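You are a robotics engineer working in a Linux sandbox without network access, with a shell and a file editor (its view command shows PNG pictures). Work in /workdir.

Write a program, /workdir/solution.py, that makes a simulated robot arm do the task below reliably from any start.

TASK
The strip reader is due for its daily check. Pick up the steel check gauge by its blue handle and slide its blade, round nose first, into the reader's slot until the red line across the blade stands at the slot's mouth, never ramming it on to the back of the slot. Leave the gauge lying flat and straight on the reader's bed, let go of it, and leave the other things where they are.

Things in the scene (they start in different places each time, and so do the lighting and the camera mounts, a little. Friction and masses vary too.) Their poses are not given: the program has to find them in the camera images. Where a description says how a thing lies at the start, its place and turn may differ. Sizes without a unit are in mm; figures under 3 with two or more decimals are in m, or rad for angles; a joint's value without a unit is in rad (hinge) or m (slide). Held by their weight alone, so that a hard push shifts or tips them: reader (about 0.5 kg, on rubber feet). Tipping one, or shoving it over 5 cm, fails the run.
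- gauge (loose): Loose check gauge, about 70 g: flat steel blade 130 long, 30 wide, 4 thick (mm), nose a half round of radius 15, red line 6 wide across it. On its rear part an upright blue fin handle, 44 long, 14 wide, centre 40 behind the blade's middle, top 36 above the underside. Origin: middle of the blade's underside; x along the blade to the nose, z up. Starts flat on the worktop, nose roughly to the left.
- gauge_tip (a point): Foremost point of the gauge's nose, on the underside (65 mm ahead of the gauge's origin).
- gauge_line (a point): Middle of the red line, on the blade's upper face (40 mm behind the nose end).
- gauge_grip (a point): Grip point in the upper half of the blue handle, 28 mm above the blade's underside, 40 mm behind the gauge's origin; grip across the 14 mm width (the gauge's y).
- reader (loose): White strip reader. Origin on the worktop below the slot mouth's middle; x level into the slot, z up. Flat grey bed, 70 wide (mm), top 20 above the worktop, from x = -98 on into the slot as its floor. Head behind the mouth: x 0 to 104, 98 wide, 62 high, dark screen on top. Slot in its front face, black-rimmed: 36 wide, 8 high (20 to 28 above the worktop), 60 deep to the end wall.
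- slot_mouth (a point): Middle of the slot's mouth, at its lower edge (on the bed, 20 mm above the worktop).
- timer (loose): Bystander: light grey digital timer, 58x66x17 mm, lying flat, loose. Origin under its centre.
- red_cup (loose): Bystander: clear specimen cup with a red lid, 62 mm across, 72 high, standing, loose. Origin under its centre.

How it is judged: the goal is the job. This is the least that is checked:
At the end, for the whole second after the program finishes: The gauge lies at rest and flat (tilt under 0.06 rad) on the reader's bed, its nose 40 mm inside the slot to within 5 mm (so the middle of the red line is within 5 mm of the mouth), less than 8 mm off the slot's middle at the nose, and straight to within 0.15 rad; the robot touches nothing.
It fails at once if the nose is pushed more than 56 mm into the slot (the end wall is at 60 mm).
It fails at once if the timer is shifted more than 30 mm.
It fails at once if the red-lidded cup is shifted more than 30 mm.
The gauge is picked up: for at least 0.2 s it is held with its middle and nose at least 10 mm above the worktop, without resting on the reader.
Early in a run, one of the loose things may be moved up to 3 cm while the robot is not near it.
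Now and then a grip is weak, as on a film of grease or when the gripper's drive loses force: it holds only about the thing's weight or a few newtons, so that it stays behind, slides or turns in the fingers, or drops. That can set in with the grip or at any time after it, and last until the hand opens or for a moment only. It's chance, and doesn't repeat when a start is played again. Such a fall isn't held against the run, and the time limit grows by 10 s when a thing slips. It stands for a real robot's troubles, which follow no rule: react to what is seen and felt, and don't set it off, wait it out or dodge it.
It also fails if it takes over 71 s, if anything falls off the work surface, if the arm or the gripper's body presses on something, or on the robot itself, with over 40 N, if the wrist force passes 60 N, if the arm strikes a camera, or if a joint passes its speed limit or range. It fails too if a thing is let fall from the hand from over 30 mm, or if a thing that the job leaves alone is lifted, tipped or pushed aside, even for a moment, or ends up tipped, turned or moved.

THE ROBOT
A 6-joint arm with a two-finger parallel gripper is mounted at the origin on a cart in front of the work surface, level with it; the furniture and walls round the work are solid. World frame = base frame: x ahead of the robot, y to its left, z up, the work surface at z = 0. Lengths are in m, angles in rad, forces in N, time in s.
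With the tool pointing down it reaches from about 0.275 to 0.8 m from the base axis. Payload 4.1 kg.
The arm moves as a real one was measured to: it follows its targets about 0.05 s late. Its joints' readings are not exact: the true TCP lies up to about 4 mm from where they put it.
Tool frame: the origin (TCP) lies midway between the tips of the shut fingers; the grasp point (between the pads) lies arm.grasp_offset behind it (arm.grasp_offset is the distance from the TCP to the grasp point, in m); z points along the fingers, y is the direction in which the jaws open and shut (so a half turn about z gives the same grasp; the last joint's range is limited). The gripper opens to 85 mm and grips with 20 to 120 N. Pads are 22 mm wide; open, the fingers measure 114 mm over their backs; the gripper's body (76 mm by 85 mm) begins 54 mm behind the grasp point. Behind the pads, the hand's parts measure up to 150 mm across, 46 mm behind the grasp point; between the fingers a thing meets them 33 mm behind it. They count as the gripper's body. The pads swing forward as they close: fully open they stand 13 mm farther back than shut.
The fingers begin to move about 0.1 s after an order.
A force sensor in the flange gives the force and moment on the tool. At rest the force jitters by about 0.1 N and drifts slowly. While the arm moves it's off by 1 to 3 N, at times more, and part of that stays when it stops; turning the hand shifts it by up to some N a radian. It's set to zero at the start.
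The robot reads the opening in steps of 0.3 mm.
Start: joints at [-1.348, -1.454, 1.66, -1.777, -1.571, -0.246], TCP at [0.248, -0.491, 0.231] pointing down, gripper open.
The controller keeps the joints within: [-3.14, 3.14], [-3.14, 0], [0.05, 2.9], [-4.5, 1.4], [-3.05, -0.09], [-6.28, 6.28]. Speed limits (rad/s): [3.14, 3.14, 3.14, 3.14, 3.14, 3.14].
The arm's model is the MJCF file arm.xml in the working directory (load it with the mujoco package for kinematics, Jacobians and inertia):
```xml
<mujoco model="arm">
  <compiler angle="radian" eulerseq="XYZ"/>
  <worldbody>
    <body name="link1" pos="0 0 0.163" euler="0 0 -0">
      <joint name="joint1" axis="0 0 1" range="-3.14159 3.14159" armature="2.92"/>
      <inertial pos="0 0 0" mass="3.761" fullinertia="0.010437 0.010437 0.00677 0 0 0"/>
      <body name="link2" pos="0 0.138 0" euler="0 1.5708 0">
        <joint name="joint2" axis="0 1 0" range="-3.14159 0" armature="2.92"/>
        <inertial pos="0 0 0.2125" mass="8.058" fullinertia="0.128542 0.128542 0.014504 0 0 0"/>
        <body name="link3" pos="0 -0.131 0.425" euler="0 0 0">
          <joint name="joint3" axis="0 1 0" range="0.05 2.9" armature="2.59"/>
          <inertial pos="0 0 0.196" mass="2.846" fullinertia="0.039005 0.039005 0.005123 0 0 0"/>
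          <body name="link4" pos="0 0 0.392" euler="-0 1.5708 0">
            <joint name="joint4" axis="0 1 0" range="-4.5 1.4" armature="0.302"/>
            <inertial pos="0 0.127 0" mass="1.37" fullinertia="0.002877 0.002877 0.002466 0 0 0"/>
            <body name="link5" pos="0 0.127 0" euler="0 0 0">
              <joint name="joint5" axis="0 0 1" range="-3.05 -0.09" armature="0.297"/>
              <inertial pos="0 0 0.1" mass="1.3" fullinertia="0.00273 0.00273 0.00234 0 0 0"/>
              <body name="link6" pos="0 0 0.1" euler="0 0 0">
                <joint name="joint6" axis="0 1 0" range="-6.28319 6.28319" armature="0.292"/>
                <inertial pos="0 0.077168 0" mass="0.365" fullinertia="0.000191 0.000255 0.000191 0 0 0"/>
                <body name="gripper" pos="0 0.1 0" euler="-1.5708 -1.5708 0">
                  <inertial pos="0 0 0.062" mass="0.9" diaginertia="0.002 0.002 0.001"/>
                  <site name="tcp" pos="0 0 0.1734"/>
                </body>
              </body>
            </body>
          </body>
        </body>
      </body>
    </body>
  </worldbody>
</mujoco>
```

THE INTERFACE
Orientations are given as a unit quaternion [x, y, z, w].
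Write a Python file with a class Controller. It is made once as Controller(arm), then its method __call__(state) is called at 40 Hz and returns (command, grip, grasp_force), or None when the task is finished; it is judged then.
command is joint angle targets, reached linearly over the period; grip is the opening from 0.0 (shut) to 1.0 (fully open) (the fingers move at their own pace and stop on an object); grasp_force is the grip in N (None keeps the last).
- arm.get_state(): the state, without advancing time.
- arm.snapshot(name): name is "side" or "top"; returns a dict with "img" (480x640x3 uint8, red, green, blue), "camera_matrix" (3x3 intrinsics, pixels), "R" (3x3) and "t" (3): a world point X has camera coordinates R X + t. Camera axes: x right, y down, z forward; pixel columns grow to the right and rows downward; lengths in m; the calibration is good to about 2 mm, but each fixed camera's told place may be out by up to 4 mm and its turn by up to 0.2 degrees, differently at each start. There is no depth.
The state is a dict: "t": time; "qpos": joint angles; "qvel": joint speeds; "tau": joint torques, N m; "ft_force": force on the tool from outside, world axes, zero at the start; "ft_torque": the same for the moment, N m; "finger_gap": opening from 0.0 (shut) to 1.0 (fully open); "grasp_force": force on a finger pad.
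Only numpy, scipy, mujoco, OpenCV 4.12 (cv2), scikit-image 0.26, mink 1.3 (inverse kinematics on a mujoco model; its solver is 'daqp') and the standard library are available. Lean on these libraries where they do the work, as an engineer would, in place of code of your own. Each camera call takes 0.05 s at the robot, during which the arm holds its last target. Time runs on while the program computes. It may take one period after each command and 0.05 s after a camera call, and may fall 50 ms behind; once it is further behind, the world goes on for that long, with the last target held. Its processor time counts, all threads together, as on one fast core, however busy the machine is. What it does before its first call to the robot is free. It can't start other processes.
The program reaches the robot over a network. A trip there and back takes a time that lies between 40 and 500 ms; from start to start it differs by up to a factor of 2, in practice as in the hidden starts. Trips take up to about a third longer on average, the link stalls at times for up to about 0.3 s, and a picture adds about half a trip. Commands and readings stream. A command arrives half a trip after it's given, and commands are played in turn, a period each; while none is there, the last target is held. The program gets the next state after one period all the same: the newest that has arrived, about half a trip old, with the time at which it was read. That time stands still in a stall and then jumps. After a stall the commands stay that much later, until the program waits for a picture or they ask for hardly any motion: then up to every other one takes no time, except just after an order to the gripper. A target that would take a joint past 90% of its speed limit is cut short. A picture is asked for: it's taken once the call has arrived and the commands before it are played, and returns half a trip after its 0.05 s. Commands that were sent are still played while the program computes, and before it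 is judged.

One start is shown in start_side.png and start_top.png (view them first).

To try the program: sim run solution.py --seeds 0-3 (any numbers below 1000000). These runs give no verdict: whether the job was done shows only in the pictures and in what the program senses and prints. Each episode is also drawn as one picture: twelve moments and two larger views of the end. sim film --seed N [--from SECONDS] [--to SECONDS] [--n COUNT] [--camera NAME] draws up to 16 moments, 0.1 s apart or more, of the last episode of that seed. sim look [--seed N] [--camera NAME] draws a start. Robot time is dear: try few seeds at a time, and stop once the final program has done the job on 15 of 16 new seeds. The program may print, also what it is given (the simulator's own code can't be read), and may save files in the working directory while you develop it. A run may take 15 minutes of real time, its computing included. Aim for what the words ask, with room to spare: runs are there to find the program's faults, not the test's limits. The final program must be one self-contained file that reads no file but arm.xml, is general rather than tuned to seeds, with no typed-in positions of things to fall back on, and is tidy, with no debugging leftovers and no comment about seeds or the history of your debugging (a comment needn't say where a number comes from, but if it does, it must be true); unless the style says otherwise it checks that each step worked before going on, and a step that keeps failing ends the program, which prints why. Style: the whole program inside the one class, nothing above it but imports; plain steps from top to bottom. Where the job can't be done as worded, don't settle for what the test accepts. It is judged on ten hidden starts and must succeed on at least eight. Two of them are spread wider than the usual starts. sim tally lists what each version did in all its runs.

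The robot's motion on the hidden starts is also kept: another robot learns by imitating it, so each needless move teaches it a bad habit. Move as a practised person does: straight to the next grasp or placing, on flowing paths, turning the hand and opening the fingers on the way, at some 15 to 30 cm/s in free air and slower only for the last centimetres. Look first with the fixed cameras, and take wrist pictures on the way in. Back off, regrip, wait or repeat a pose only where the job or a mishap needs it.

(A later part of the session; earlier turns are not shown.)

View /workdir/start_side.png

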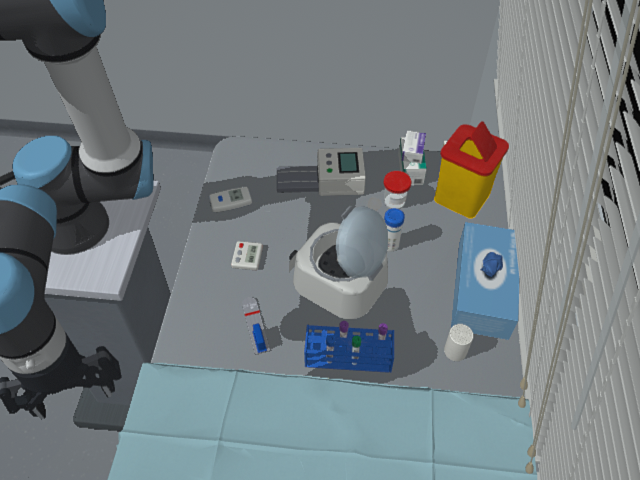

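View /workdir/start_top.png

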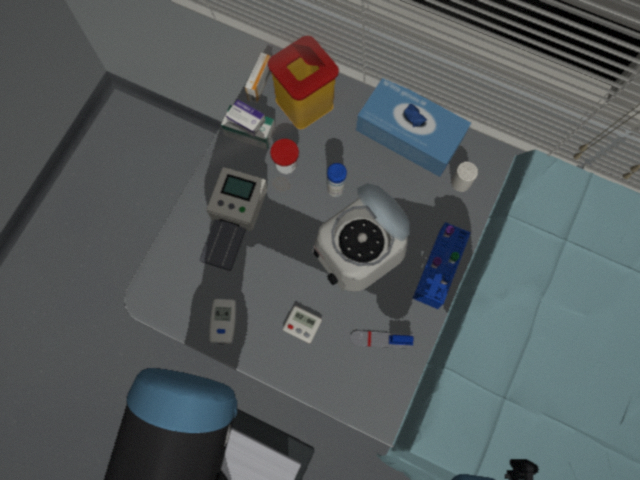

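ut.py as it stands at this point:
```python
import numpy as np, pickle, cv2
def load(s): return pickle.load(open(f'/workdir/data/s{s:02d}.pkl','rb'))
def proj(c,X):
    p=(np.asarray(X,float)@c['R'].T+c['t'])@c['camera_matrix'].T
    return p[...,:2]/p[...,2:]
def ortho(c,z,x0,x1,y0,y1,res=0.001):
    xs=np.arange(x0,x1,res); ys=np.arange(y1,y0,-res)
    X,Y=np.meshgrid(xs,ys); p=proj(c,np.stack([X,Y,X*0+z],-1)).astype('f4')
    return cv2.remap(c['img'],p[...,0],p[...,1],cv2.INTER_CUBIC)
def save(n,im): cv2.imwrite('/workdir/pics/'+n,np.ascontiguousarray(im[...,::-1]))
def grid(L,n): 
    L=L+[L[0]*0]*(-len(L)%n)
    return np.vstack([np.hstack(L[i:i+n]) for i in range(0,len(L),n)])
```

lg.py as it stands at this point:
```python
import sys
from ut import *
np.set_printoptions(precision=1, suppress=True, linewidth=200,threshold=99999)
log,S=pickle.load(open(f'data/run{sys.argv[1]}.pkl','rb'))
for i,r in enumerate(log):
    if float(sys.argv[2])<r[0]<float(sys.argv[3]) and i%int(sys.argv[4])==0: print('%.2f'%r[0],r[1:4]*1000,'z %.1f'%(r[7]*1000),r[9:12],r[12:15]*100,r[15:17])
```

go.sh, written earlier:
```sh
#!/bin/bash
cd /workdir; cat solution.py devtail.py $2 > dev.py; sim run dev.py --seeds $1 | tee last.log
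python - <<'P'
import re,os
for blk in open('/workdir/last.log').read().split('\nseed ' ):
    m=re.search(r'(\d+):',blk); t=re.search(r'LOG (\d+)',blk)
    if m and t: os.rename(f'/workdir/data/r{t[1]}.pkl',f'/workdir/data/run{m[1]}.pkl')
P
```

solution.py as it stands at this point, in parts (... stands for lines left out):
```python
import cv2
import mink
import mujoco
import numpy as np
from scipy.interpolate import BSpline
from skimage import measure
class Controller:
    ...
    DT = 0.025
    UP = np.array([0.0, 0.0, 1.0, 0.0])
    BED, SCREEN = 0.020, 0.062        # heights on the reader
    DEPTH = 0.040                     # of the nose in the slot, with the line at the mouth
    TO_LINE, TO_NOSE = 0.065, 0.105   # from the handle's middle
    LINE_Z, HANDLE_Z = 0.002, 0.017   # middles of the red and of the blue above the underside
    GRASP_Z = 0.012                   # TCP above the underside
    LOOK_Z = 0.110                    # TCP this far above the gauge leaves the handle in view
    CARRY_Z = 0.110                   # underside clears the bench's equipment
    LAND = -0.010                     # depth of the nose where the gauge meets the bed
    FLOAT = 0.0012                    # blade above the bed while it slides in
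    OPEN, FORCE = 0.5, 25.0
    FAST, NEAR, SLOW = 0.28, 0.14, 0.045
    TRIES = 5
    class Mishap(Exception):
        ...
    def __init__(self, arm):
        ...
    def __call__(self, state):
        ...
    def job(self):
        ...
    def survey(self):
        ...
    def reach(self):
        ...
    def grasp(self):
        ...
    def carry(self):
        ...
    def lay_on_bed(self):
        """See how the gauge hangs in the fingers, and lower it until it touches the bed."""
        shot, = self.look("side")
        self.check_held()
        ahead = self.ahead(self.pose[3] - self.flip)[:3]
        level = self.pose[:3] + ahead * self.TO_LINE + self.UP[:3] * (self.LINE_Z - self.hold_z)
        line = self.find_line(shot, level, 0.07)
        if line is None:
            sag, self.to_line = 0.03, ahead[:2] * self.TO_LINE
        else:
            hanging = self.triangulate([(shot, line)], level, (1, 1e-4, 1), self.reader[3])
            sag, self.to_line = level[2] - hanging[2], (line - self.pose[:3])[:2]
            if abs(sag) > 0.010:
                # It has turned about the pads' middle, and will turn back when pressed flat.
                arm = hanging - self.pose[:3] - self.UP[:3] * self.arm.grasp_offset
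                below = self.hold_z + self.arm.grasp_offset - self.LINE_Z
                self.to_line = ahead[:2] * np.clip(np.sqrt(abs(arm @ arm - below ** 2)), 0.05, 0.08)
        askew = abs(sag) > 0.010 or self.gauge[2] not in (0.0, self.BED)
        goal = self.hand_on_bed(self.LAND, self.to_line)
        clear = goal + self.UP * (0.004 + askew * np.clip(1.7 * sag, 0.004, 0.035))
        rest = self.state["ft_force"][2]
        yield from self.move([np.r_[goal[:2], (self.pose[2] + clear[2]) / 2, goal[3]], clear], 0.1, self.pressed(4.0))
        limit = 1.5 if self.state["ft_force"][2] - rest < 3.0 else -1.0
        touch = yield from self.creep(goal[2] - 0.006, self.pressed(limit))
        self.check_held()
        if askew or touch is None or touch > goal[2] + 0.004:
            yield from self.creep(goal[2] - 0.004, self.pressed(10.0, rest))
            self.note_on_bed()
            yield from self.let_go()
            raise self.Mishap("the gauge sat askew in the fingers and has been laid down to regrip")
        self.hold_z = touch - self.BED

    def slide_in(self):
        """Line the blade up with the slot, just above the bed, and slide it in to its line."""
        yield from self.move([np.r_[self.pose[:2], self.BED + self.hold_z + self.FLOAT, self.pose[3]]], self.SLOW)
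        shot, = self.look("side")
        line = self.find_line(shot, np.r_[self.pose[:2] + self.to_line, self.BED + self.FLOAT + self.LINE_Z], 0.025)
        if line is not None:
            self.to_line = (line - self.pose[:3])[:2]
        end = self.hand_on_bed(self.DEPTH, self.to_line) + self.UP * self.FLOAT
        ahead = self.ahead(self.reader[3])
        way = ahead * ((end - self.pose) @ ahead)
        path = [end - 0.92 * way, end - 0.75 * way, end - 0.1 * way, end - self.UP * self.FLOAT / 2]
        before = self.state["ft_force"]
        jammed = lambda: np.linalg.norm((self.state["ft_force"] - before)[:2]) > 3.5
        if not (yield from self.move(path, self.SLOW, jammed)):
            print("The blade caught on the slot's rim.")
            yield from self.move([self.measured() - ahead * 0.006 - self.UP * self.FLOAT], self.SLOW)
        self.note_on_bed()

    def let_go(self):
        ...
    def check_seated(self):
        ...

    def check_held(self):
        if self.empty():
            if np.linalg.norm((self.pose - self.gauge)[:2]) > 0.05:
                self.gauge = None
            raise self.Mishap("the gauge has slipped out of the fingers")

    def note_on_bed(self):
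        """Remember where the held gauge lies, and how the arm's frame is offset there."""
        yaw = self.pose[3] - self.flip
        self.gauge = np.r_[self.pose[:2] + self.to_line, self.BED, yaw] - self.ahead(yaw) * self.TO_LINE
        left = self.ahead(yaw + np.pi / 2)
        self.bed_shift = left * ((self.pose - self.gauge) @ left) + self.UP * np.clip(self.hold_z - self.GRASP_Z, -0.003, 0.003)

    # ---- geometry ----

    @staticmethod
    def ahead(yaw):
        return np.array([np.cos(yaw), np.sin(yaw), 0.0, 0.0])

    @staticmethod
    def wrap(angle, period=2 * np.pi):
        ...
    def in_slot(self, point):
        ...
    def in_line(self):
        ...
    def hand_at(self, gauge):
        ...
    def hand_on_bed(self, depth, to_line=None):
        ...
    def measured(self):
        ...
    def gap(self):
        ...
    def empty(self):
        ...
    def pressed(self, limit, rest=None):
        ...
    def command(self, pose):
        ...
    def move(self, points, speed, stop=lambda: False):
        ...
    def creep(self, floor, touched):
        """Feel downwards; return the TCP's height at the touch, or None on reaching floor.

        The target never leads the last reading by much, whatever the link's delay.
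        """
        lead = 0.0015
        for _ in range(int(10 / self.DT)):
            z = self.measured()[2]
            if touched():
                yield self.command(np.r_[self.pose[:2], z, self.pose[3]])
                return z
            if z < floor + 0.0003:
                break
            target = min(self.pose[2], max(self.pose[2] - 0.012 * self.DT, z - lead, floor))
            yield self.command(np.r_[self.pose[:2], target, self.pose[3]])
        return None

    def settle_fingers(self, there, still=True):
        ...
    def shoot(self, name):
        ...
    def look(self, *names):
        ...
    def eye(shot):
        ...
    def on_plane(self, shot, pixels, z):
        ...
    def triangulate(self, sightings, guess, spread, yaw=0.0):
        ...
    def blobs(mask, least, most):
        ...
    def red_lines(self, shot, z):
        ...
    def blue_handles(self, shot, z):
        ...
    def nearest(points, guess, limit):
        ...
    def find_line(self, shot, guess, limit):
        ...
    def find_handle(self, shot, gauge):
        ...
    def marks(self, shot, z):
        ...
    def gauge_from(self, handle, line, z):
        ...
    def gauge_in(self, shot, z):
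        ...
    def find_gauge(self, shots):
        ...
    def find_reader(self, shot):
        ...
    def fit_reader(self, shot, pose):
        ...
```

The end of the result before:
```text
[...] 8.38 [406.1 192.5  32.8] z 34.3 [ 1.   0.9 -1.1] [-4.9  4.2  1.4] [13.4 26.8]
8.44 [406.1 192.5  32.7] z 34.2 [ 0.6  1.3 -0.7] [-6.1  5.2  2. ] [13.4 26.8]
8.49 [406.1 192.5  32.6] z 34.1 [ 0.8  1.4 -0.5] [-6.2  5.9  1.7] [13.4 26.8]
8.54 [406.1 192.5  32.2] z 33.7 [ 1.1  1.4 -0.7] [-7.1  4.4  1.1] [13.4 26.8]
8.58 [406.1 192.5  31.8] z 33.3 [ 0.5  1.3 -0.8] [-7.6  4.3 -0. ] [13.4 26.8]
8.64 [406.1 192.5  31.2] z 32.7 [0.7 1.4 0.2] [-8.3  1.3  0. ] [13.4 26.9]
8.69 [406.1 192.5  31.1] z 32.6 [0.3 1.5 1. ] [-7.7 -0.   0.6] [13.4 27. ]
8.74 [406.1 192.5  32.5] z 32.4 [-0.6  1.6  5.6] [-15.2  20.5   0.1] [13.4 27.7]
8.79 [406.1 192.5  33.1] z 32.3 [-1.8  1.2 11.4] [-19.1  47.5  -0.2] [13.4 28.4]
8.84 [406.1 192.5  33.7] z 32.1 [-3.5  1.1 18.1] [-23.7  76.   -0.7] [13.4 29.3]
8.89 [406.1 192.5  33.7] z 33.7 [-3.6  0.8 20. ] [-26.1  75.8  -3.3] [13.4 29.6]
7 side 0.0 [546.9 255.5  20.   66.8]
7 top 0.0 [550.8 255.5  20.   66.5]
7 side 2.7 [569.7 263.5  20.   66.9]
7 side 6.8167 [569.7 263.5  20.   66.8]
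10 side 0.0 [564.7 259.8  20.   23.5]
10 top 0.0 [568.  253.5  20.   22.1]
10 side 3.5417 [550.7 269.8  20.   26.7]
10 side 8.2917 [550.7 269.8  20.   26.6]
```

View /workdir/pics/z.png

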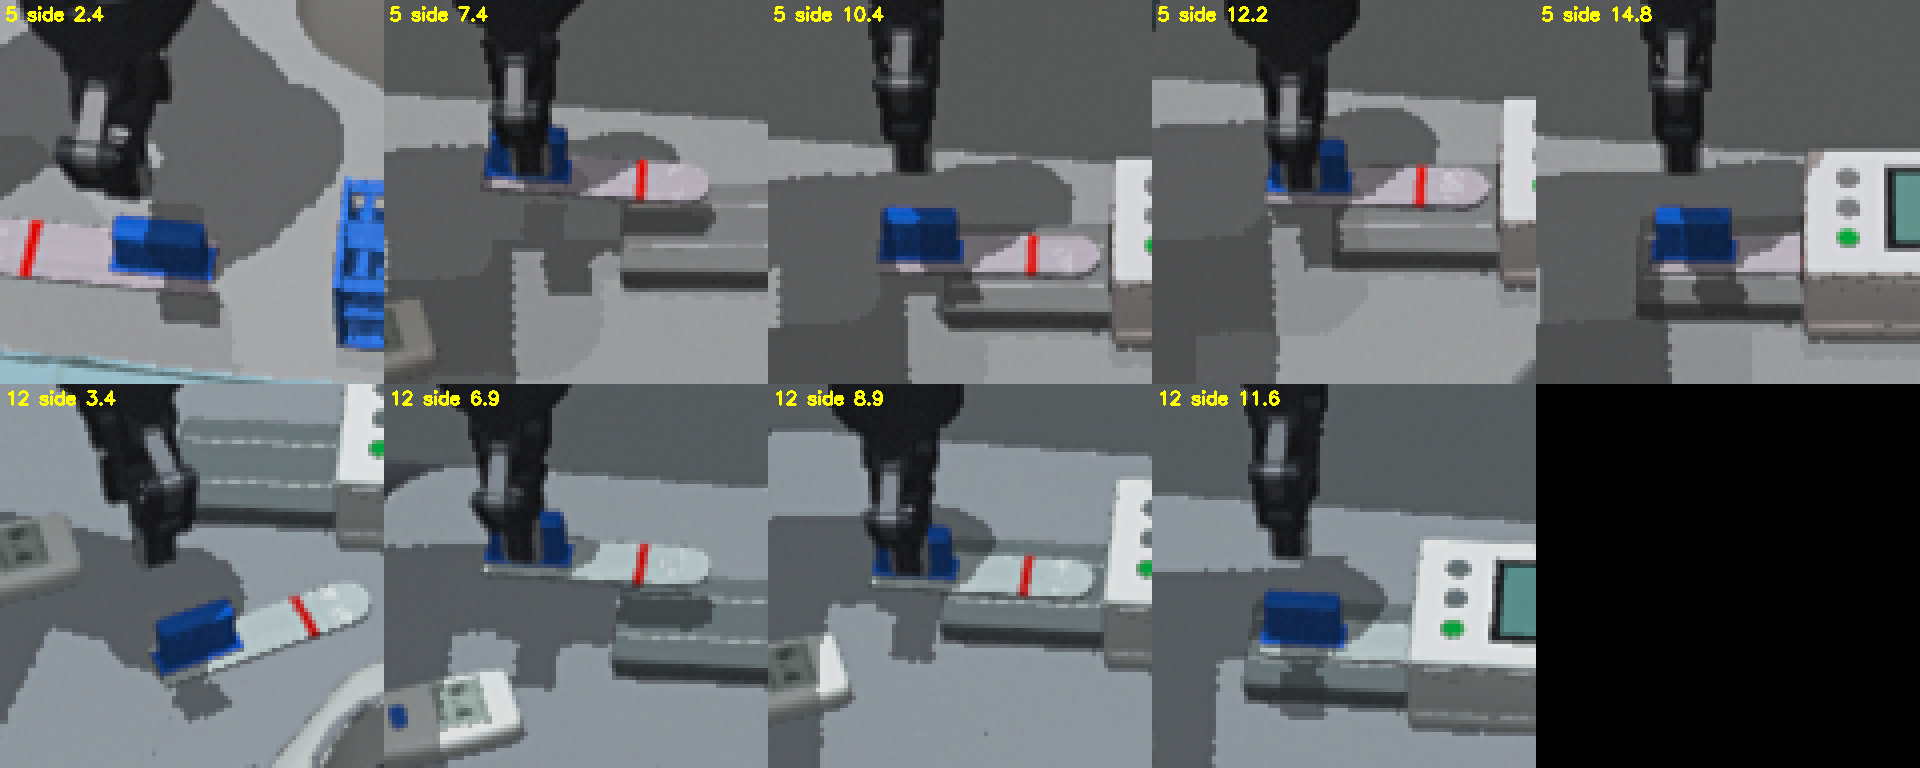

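```bash
cd /workdir; python - <<'E'
s=open('solution.py').read()
a=s.index("        askew = abs(sag)"); b=s.index("    def slide_in")
s=s[:a]+'''        askew = abs(sag) > 0.010
        goal = self.hand_on_bed(self.LAND, self.to_line)
        clear = goal + self.UP * (0.0035 + askew * np.clip(sag, 0.004, 0.025))
        rest = self.state["ft_force"][2]
        yield from self.move([np.r_[goal[:2], (self.pose[2] + clear[2]) / 2, goal[3]], clear], 0.1, self.pressed(4.0))
        touch = yield from self.creep(goal[2] - 0.006, self.pressed(2.5, rest))
        self.check_held()
        if touch is not None and (askew or touch > goal[2] + 0.003):
            print("The gauge has turned in the fingers: pressing it flat on the bed.")
            touch = yield from self.creep(goal[2] - 0.006, self.pressed(11.0, rest))
            self.check_held()
        if touch is None or sag < -0.010 or self.gauge[2] not in (0.0, self.BED):
            self.note_on_bed()
            yield from self.let_go()
            raise self.Mishap("the gauge may not lie flat in the fingers and has been laid down to regrip")
        self.hold_z = touch - self.BED

'''+s[b:]
a=s.index("    def note_on_bed"); b=s.index("    # ---- geometry")
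s=s[:a]+'''    def note_on_bed(self):
        """Remember where on the bed the held gauge lies."""
        yaw = self.pose[3] - self.flip
        self.gauge = np.r_[self.pose[:2] + self.to_line, self.BED, yaw] - self.ahead(yaw) * self.TO_LINE

'''+s[b:]
s=s.replace('''            self.to_line = (line - self.pose[:3])[:2]
        end =''','''            self.to_line = (line - self.pose[:3])[:2]
            left = self.ahead(self.pose[3] - self.flip + np.pi / 2)
            self.bed_shift = -left * (self.to_line @ left[:2])
        end =''')
s=s.replace("lead = 0.0015","speed, lead = 0.008, 0.002").replace("0.012 * self.DT","speed * self.DT")
open('solution.py','w').write(s)
E
cat > drop.py <<'E'

Dev = Controller
class Controller(Dev):
    left=None
    def carry(self):
        if self.left is None:
            self.left=int([14,24,36,48][int(abs(self.reader[0])*1e6)%4])
        for c in super().carry():
            self.left-=1
            if -7<self.left<=0:
                if self.left==0: print(' INJECT',self.state['t'],self.pose*1000)
                c=(c[0],0.3,c[2])
            yield c
E
./go.sh 20-23 drop.py
```

```text
seed 20: ran (21.04 s, 0.19 s of it while the program computed)
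  peaks {'wrist_N': 47.3, 'joint_speed': 0.48}
     0.3 survey [ 412.1 -181.8    0.  -457.7] reader [475.8 216.4  20.  211.2]
     INJECT 5.3833 [ 371.8   12.8  136.9 -104.2]
    6.1 s: the gauge has slipped out of the fingers
     9.5 survey [385.3 -11.7   0.  966.6] reader [475.7 216.4  20.  211. ]
     15.6 line [ 1.8 -6.1  0. ] reader [475.7 216.4  20.  211.3]
     16.3 creep 0.44s from 35.5 33.8
     17.1 line [-0.4  2.1 -0. ] reader [475.7 216.4  20.  211. ]
    Nose 39.8 mm in, handle 1.5 mm off the middle.
    Done: the gauge lies in the slot with its line at the mouth.
    LOG 1799216079419 gripF [26.8 26.8]
seed 21: ran (19.47 s, 0.29 s of it while the program computed)
  peaks {'wrist_N': 15.23, 'joint_speed': 0.26}
     0.3 survey [  388.7  -202.1     0.  -1326. ] reader [509.5 256.1  20.   -4.6]
     INJECT 4.2417 [  388.4  -196.     49.2 -1308.7]
    5.0 s: the gauge has slipped out of the fingers
     7.5 survey [  381.3  -181.3     0.  -1171.4] reader [530.8 255.1  20.   -4.3]
     13.9 line [1.2 2.3 0. ] reader [530.8 255.1  20.   -5.3]
     14.6 creep 0.57s from 35.5 32.5
     15.6 line [0.  1.3 0. ] reader [530.8 255.1  20.   -5.1]
    Nose 40.4 mm in, handle 0.9 mm off the middle.
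    Done: the gauge lies in the slot with its line at the mouth.
    LOG 1799216079453 gripF [26.3 26.3]
seed 22: ran (13.49 s, 0.36 s of it while the program computed)
  peaks {'wrist_N': 4.25, 'joint_speed': 0.26}
     0.4 survey [  380.   -207.9     0.  -1253.4] reader [543.6 234.9  20.  277.8]
     INJECT 5.25 [ 391.5  -30.9  136.5 -580.2]
    6.4 s: the gauge has slipped out of the fingers
    10.3 s: the gauge is not to be seen lying on its blade
    10.9 s: the gauge is not to be seen lying on its blade
    11.5 s: the gauge is not to be seen lying on its blade
    12.1 s: the gauge is not to be seen lying on its blade
    Giving up after 5 tries.
    LOG 1799216079522 gripF [ 0.  27.4]
seed 23: ran (24.14 s, 0.36 s of it while the program computed)
  peaks {'wrist_N': 22.71, 'joint_speed': 0.36}
     0.5 survey [  520.4   112.4     0.  -1822.6] reader [513.2 242.9  20.    7. ]
     INJECT 6.0917 [  502.3   128.    104.6 -1602.1]
    6.9 s: the gauge has slipped out of the fingers
     10.7 survey [  486.6   148.1     0.  -1416.9] reader [499.5 233.6  20.    5.9]
     18.0 line [-1.8  0.7  0. ] reader [499.5 233.6  20.    8.2]
     18.8 creep 0.77s from 35.5 32.3
     20.0 line [ 0.3  0.7 -0. ] reader [499.5 233.5  20.   10.5]
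    Nose 40.2 mm in, handle 0.2 mm off the middle.
    Done: the gauge lies in the slot with its line at the mouth.
    LOG 1799216079451 gripF [26.4 27.7]
4 run
```

```bash
cd /workdir; python - <<'E'
from ut import *
np.set_printoptions(precision=1, suppress=True, linewidth=200)
log,S=pickle.load(open('data/run22.pkl','rb'))
L=[]
for c in S[-2:]:
    u,v=proj(c,[.42,0,0]).astype(int); L.append(cv2.resize(c['img'][v-75:v+75,u-75:u+75],None,fx=5,fy=5,interpolation=cv2.INTER_NEAREST))
save('z.png',grid(L,2))
log,S=pickle.load(open('data/run20.pkl','rb')); i=np.argmax(np.linalg.norm(log[:,9:12],axis=1)); print(log[i,0])
E
python lg.py 20 15.9 17.2 1;  python lg.py 21 3.9 6 3
```

View /workdir/pics/z.png

```text
13.475
15.91 [351.3 193.6  58.6] z 69.1 [-3.4 -3.4  0.3] [-7.6 10.5 -5.1] [13.4 26.8]
15.93 [352.8 194.3  56.9] z 67.9 [-3.2 -3.   0.2] [-5.7  8.5 -5. ] [13.4 26.8]
15.96 [354.2 194.9  55.1] z 66.6 [-2.7 -3.4 -0. ] [-4.5  4.3 -4.4] [13.4 26.8]
15.98 [355.5 195.6  53.2] z 65.1 [-2.4 -3.4 -0.1] [-3.4  2.7 -4.6] [13.4 26.8]
16.01 [356.8 196.2  51.2] z 63.6 [-2.9 -3.3 -0.7] [-2.7  3.6 -5.4] [13.4 26.8]
16.02 [357.9 196.7  49.2] z 62.5 [-2.8 -3.2 -0.8] [-3.   3.2 -4.8] [13.4 26.8]
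16.06 [359.  197.2  47.1] z 60.4 [-3.8 -2.8 -0.2] [-3.5  1.6 -5.8] [13.4 26.8]
16.08 [359.8 197.6  44.9] z 58.6 [-3.2 -2.6 -0.6] [-2.7  2.3 -5.8] [13.4 26.8]
16.10 [360.5 197.9  42.7] z 57.5 [-3.3 -3.  -0.3] [-4.3  1.6 -5.6] [13.4 26.8]
16.13 [361.  198.1  40.8] z 55.1 [-2.7 -3.2 -0.6] [-2.3  1.7 -5.5] [13.4 26.8]
16.15 [361.3 198.3  39. ] z 53.8 [-2.8 -3.  -0.7] [-1.7  0.8 -5. ] [13.4 26.8]
16.18 [361.4 198.3  37.7] z 51.2 [-2.7 -2.7 -0.8] [-2.3  1.4 -5.2] [13.4 26.8]
16.21 [361.5 198.4  36.7] z 49.2 [-2.5 -3.3 -0.6] [-2.4  0.5 -5. ] [13.4 26.8]
16.23 [361.5 198.4  36. ] z 47.0 [-2.7 -2.8 -0.9] [-1.9 -0.5 -5.7] [13.4 26.8]
16.25 [361.5 198.4  35.6] z 45.6 [-2.6 -2.7 -0.5] [-1.3 -1.4 -4.7] [13.4 26.8]
16.27 [361.5 198.4  35.5] z 43.5 [-2.5 -2.9 -0. ] [-1.3 -0.6 -5.4] [13.4 26.8]
16.31 [361.5 198.4  35.5] z 40.8 [-2.8 -3.1 -0.6] [-0.3 -1.9 -5.4] [13.4 26.8]
16.33 [361.5 198.4  35.5] z 39.1 [-3.  -3.4 -0.4] [-1.9 -1.4 -5.1] [13.4 26.8]
16.36 [361.5 198.4  35.5] z 37.6 [-2.8 -3.6 -0.6] [-2.2 -0.3 -5.5] [13.4 26.8]
16.37 [361.5 198.4  35.3] z 37.2 [-2.4 -3.5 -1.4] [-2.5  0.4 -4.3] [13.4 26.8]
16.41 [361.5 198.4  35.1] z 35.8 [-2.9 -3.8 -0.7] [-2.6  3.2 -4.8] [13.4 26.8]
16.43 [361.5 198.4  34.9] z 35.5 [-2.8 -3.4 -0.3] [-4.1  4.4 -6.2] [13.4 26.8]
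16.46 [361.5 198.4  34.7] z 35.3 [-3.1 -3.6 -0.6] [-4.4  3.1 -6.1] [13.4 26.8]
16.48 [361.5 198.4  34.5] z 35.3 [-2.8 -3.6  0. ] [-5.1  4.5 -5.5] [13.4 26.8]
16.50 [361.5 198.4  34.3] z 35.3 [-2.9 -3.7 -0.3] [-3.5  2.3 -5.9] [13.4 26.8]
16.53 [361.5 198.4  34.1] z 35.3 [-2.8 -3.8  0.3] [-5.3  3.2 -5. ] [13.4 26.8]
16.56 [361.5 198.4  33.9] z 35.2 [-2.9 -3.6  0.2] [-3.8  3.6 -6.1] [13.4 26.8]
16.58 [361.5 198.4  33.7] z 35.1 [-2.9 -3.9 -0.1] [-3.7  3.  -6.4] [13.4 26.8]
16.61 [361.5 198.4  33.5] z 34.9 [-2.8 -3.4  0. ] [-4.5  3.  -5.9] [13.4 26.8]
16.62 [361.5 198.4  33.3] z 34.7 [-2.7 -3.3 -0.1] [-4.7  3.1 -5.3] [13.4 26.8]
16.66 [361.5 198.4  33.1] z 34.5 [-2.8 -3.1  0.1] [-3.9  4.1 -5.4] [13.4 26.8]
16.68 [361.5 198.4  32.9] z 34.3 [-3.  -3.1 -0.2] [-2.9  2.6 -5.6] [13.4 26.8]
16.71 [361.5 198.4  32.7] z 34.1 [-3.1 -3.3  0.9] [-4.8 -1.1 -5.8] [13.4 26.9]
16.72 [361.5 198.4  32.5] z 34.0 [-2.9 -3.2  1.2] [-3.  -2.7 -4.9] [13.4 27. ]
16.76 [361.5 198.4  33.8] z 33.8 [-3.4 -3.3  2.4] [-1.4 -7.3 -5.2] [13.4 27.2]
16.77 [361.5 198.4  33.8] z 33.6 [-3.3 -3.3  2.9] [-2.9 -9.4 -4.6] [13.4 27.2]
16.81 [361.5 198.4  34. ] z 33.4 [-4.4 -3.5  7.1] [-5.8  8.7 -5.1] [13.4 27.9]
16.83 [361.5 198.4  34.4] z 33.4 [-5.4 -3.7 11.2] [-15.7  27.6  -5.2] [13.4 28.4]
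16.86 [361.5 198.4  34.7] z 33.3 [-5.9 -4.1 13.1] [-17.2  38.5  -6.1] [13.4 28.6]
16.88 [361.5 198.4  34.9] z 33.3 [-6.2 -4.1 15.8] [-21.2  53.6  -6.2] [13.4 29. ]
16.90 [361.5 198.4  35. ] z 33.3 [-5.5 -4.  14.4] [-12.5  34.6  -5.7] [13.4 29.1]
16.93 [361.5 198.4  35. ] z 35.0 [-2.4 -3.7  2. ] [  1.7 -22.9  -4.8] [13.4 27.1]
17.18 [361.6 198.3  35. ] z 35.0 [-2.5 -3.2 -0.5] [-2.4  3.6 -4.4] [13.4 26.8]
17.19 [361.9 198.3  35. ] z 35.0 [-2.7 -3.5 -0.4] [-3.   3.6 -4.6] [13.4 26.8]
3.94 [ 388.7 -202.1   12.1] z 12.1 [ 0.1 -0.   1.3] [ 1.8 -3.  -0.6] [13.4 26.8]
4.02 [ 388.7 -202.    14.3] z 12.1 [ 0.3 -0.2  1.2] [ 3.  -4.4 -1.5] [13.4 26.8]
4.10 [ 388.7 -201.8   20.8] z 12.1 [ 0.3 -0.5 -0.7] [ 1.4 -0.9 -1.5] [13.4 26.6]
4.17 [ 388.6 -200.3   32.8] z 13.2 [ 0.2 -0.2 -1.3] [ 1.7 -0.6 -0.7] [13.4 26.5]
4.24 [ 388.4 -196.    49.2] z 17.2 [ 0.5 -0.2 -2.3] [-1.3  1.1 -0.4] [13.4 26.5]
4.33 [ 388.  -187.5   67. ] z 28.0 [ 0.5 -0.2 -2.3] [-5.9 -0.4 -1.9] [13.4 26.5]
4.40 [ 387.4 -175.3   82.8] z 43.1 [-0.4 -1.5 -1.4] [-10.8  -1.7  -1.7] [13.4 26.5]
4.47 [ 386.7 -160.7   95.6] z 58.9 [ 0.7 -1.8 -0.7] [-14.5   0.6  -0.3] [14.  4.]
4.54 [ 385.9 -144.4  105.9] z 76.1 [ 0.7 -1.7  1.2] [-9.4 -1.5 -1.5] [24.1  0. ]
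4.62 [ 385.1 -127.2  114. ] z 90.4 [-0.2 -0.1  1. ] [-4.4 -1.7 -1. ] [25.5  0. ]
4.70 [ 384.2 -109.5  120.4] z 102.9 [-0.6  0.3 -0.5] [-4.5 -0.  -1.2] [17.2  0. ]
4.78 [383.4 -92.2 125.1] z 111.6 [ 0.1 -0.8  1.4] [-2.3 -0.4  0.1] [6. 0.]
4.85 [382.9 -81.7 127.5] z 118.5 [ 0.5 -0.4  0.4] [-1.3 -0.9  0.1] [0. 0.]
4.91 [382.8 -79.1 128. ] z 122.8 [-0.3  1.7  0.8] [10.3  0.3 -0.7] [0. 0.]
4.99 [382.8 -79.1 128.5] z 126.8 [0.2 1.3 1. ] [22.5 -0.3 -0.1] [0. 0.]
5.08 [382.7 -79.3 131.9] z 128.2 [0.4 1.4 0.4] [16.7  0.3 -1.4] [0. 0.]
5.15 [382.3 -80.6 140.1] z 128.4 [ 0.5  0.3 -0.3] [ 0.6  0.2 -1.5] [0. 0.]
5.22 [380.6 -85.9 152.8] z 130.0 [-0.1 -0.  -1. ] [ 0.8  0.  -1.1] [7.1 0. ]
5.29 [376.9 -97.1 166.7] z 135.7 [ 0.6  0.1 -1.7] [ 6.7 -2.2 -1.1] [18.3  0. ]
5.37 [ 371.7 -113.   178.8] z 146.5 [ 0.7  1.8 -0.3] [14.2 -4.8 -1. ] [29.3  0. ]
5.44 [ 366.  -130.5  188.1] z 160.4 [0.6 3.1 1.4] [16.6 -6.6  0. ] [40.5  0. ]
5.52 [ 360.  -148.9  195.6] z 173.8 [-0.1  1.7  0.7] [ 7.9 -3.6  0.1] [42.4  0. ]
5.59 [ 353.8 -167.8  201.7] z 184.4 [0.3 0.5 0.5] [ 2.2 -1.6 -0.3] [42.4  0. ]
5.67 [ 347.6 -186.9  206.7] z 192.6 [0.7 1.6 0.6] [ 0.5 -2.1 -0.8] [42.4  0. ]
5.75 [ 341.3 -206.3  210.9] z 199.9 [ 0.9  0.5 -0.2] [-1.1 -0.6 -0.8] [42.4  0. ]
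5.82 [ 334.9 -225.7  214.5] z 204.6 [ 1.5 -0.   0.3] [-0.2 -0.6 -0.5] [42.4  0. ]
5.90 [ 328.6 -245.2  217.6] z 209.7 [ 0.1 -0.3 -0.7] [ 1.  -0.7 -1.3] [42.4  0. ]
5.97 [ 322.2 -264.8  220.2] z 213.5 [-0.7  0.2 -0.3] [ 0.5 -0.8 -0.2] [42.4  0. ]
```

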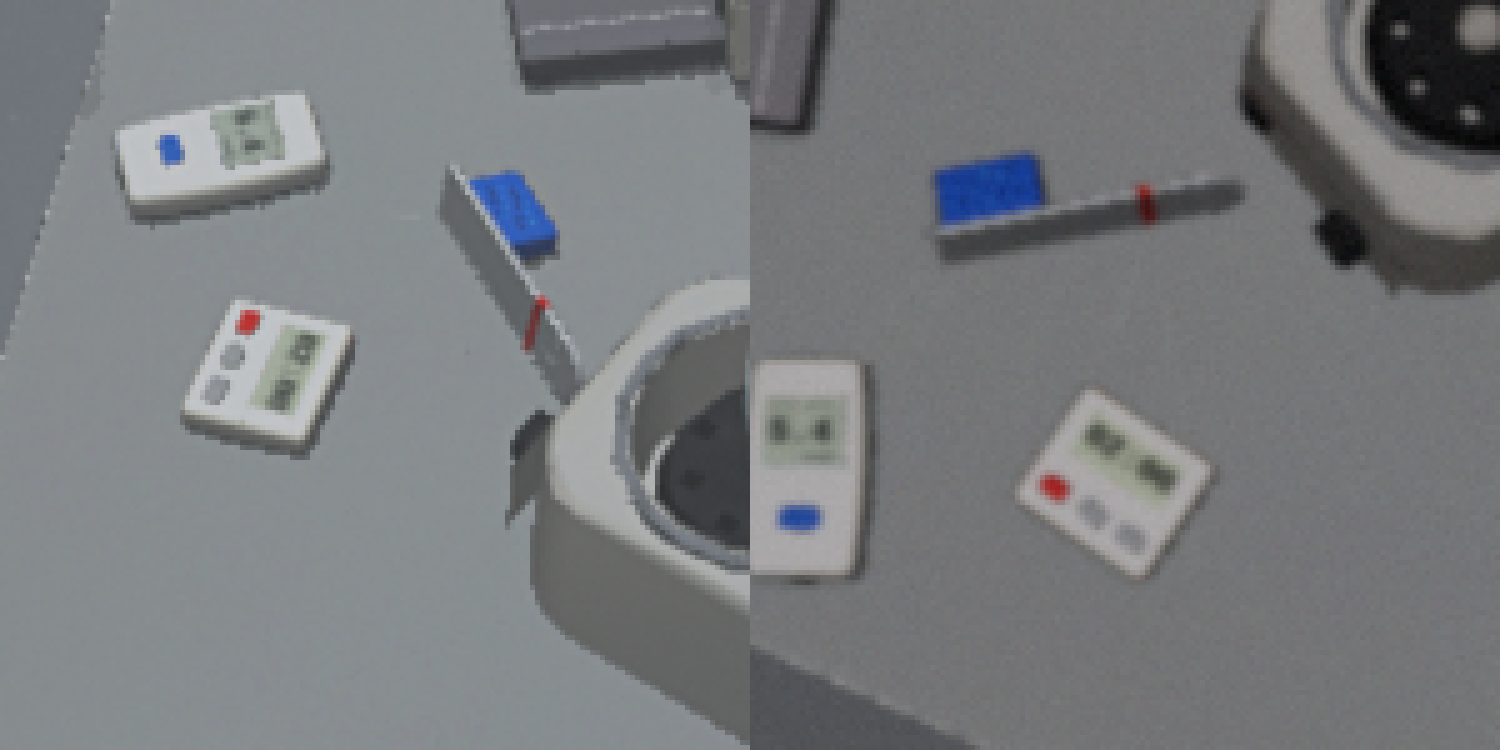

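```bash
cd /workdir; python lg.py 20 12.5 14.0 2; python - <<'E'
from ut import *
log,S=pickle.load(open('data/run20.pkl','rb'))
L=[]
for c in S[3:6]:
    u,v=proj(c,[.40,0,0]).astype(int); L.append(cv2.resize(c['img'][v-55:v+55,u-55:u+55],None,fx=5,fy=5,interpolation=cv2.INTER_NEAREST))
save('z.png',grid(L,3))
E
sim film --seed 20 --from 12.6 --to 14.1 --n 8
```

View /workdir/pics/z.png

```text
12.55 [385.3 -11.7  67.9] z 92.2 [-2.2 -5.6  0.3] [ -6.2   0.6 -10.2] [42.4  0. ]
12.60 [385.3 -11.7  61. ] z 85.3 [-2.2 -5.8  0.3] [ -7.1   1.3 -10.8] [42.4  0. ]
12.65 [385.3 -11.7  54.1] z 78.3 [-2.1 -6.1  0. ] [ -6.2   2.2 -11. ] [42.4  0. ]
12.70 [385.3 -11.7  47.2] z 71.4 [-0.9 -6.2 -1.3] [ -8.2 -10.5 -11. ] [42.4  0. ]
12.75 [385.3 -11.7  40.3] z 65.3 [-2.  -6.1  0.1] [ -5.    1.  -10.5] [42.4  0. ]
12.80 [385.3 -11.7  33.4] z 58.7 [-1.9 -6.1  0.2] [ -6.2   0.8 -10.7] [42.4  0. ]
12.84 [385.3 -11.7  26.6] z 53.0 [-1.5 -5.8 -0.3] [ -6.8   1.2 -11.3] [42.4  0. ]
12.89 [385.3 -11.7  20.5] z 46.1 [-1.6 -6.3  0.3] [ -6.1   1.6 -10.3] [42.4  0. ]
12.95 [385.3 -11.7  16. ] z 38.0 [-2.  -5.6  0.7] [ -6.6   1.3 -11.8] [42.4  0. ]
12.99 [385.3 -11.7  13.3] z 32.2 [-2.  -5.9  0.6] [ -6.7   1.2 -11.2] [42.4  0. ]
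13.05 [385.3 -11.7  12.2] z 24.5 [-2.  -5.2 -0.1] [ -6.4   2.7 -10.2] [42.4  0. ]
13.09 [385.3 -11.7  12. ] z 19.7 [-2.3 -5.5 -0.2] [ -6.    2.4 -12. ] [42.4  0. ]
13.15 [385.3 -11.7  12. ] z 14.8 [-2.1 -5.9 -1. ] [ -5.9   2.5 -10.6] [42.4  0. ]
13.20 [385.3 -11.7  12. ] z 13.3 [-13.6  -4.1  45.6] [-10.3 229.9 -19.5] [42.4 23. ]
13.25 [385.3 -11.7  12. ] z 13.3 [-12.9  -4.2  43.8] [-18.8 208.9 -16.9] [42.4 21.7]
13.29 [385.3 -11.7  12. ] z 13.4 [-11.9  -4.7  39.4] [-23.6 189.1 -16.8] [42.4 19.7]
13.35 [385.3 -11.7  12. ] z 13.4 [-7.8 -7.6 37.5] [-110.1   70.2  -17.2] [41.9 19. ]
13.40 [385.3 -11.7  12. ] z 14.0 [ -0.4 -15.   39.3] [-291.4 -108.6  -24.6] [35.6 19.1]
13.44 [385.3 -11.7  12. ] z 14.4 [ -4.6 -19.   46.7] [-397.1    3.1  -35.7] [29.3 22.1]
13.50 [385.3 -11.7  12. ] z 14.3 [-9.5 -8.2 34.1] [-67.4 169.4 -17.2] [20.5 15.5]
13.54 [385.3 -11.7  12. ] z 13.1 [-7.5 -3.1 19.9] [ 57.1 107.9   8. ] [14.5 15.4]
13.60 [385.3 -11.7  12. ] z 13.0 [-6.8 -6.  24.5] [ -0.2 118.7 -13.7] [13.4 30.1]
13.65 [385.3 -11.7  12. ] z 13.0 [-6.9 -6.2 24.6] [ -3.7 122.2 -13.2] [13.4 30.1]
13.70 [385.3 -11.7  12.5] z 12.9 [-5.5 -6.1 21.6] [-20.7  88.2  -7.5] [13.4 29.8]
13.75 [385.3 -11.7  14.3] z 12.9 [-4.8 -6.3 21.3] [-21.3  64.9  -6.4] [13.4 29.7]
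13.80 [385.3 -11.6  18.1] z 12.9 [-4.8 -6.3 20.6] [-23.4  62.7  -6.4] [13.4 29.7]
13.85 [385.3 -11.4  24.3] z 13.0 [-0.3 -6.9  7.8] [-41.  -49.8 -12.8] [13.4 28. ]
13.90 [385.1 -10.9  32.9] z 13.4 [-2.3 -6.2 -1.7] [ -6.5   7.1 -10.5] [13.4 26.8]
13.95 [384.9  -9.8  43.8] z 15.4 [-2.4 -5.6 -2.1] [ -6.4   3.7 -11.1] [13.4 26.8]
picture: /workdir/pics/part_0_20.png
```

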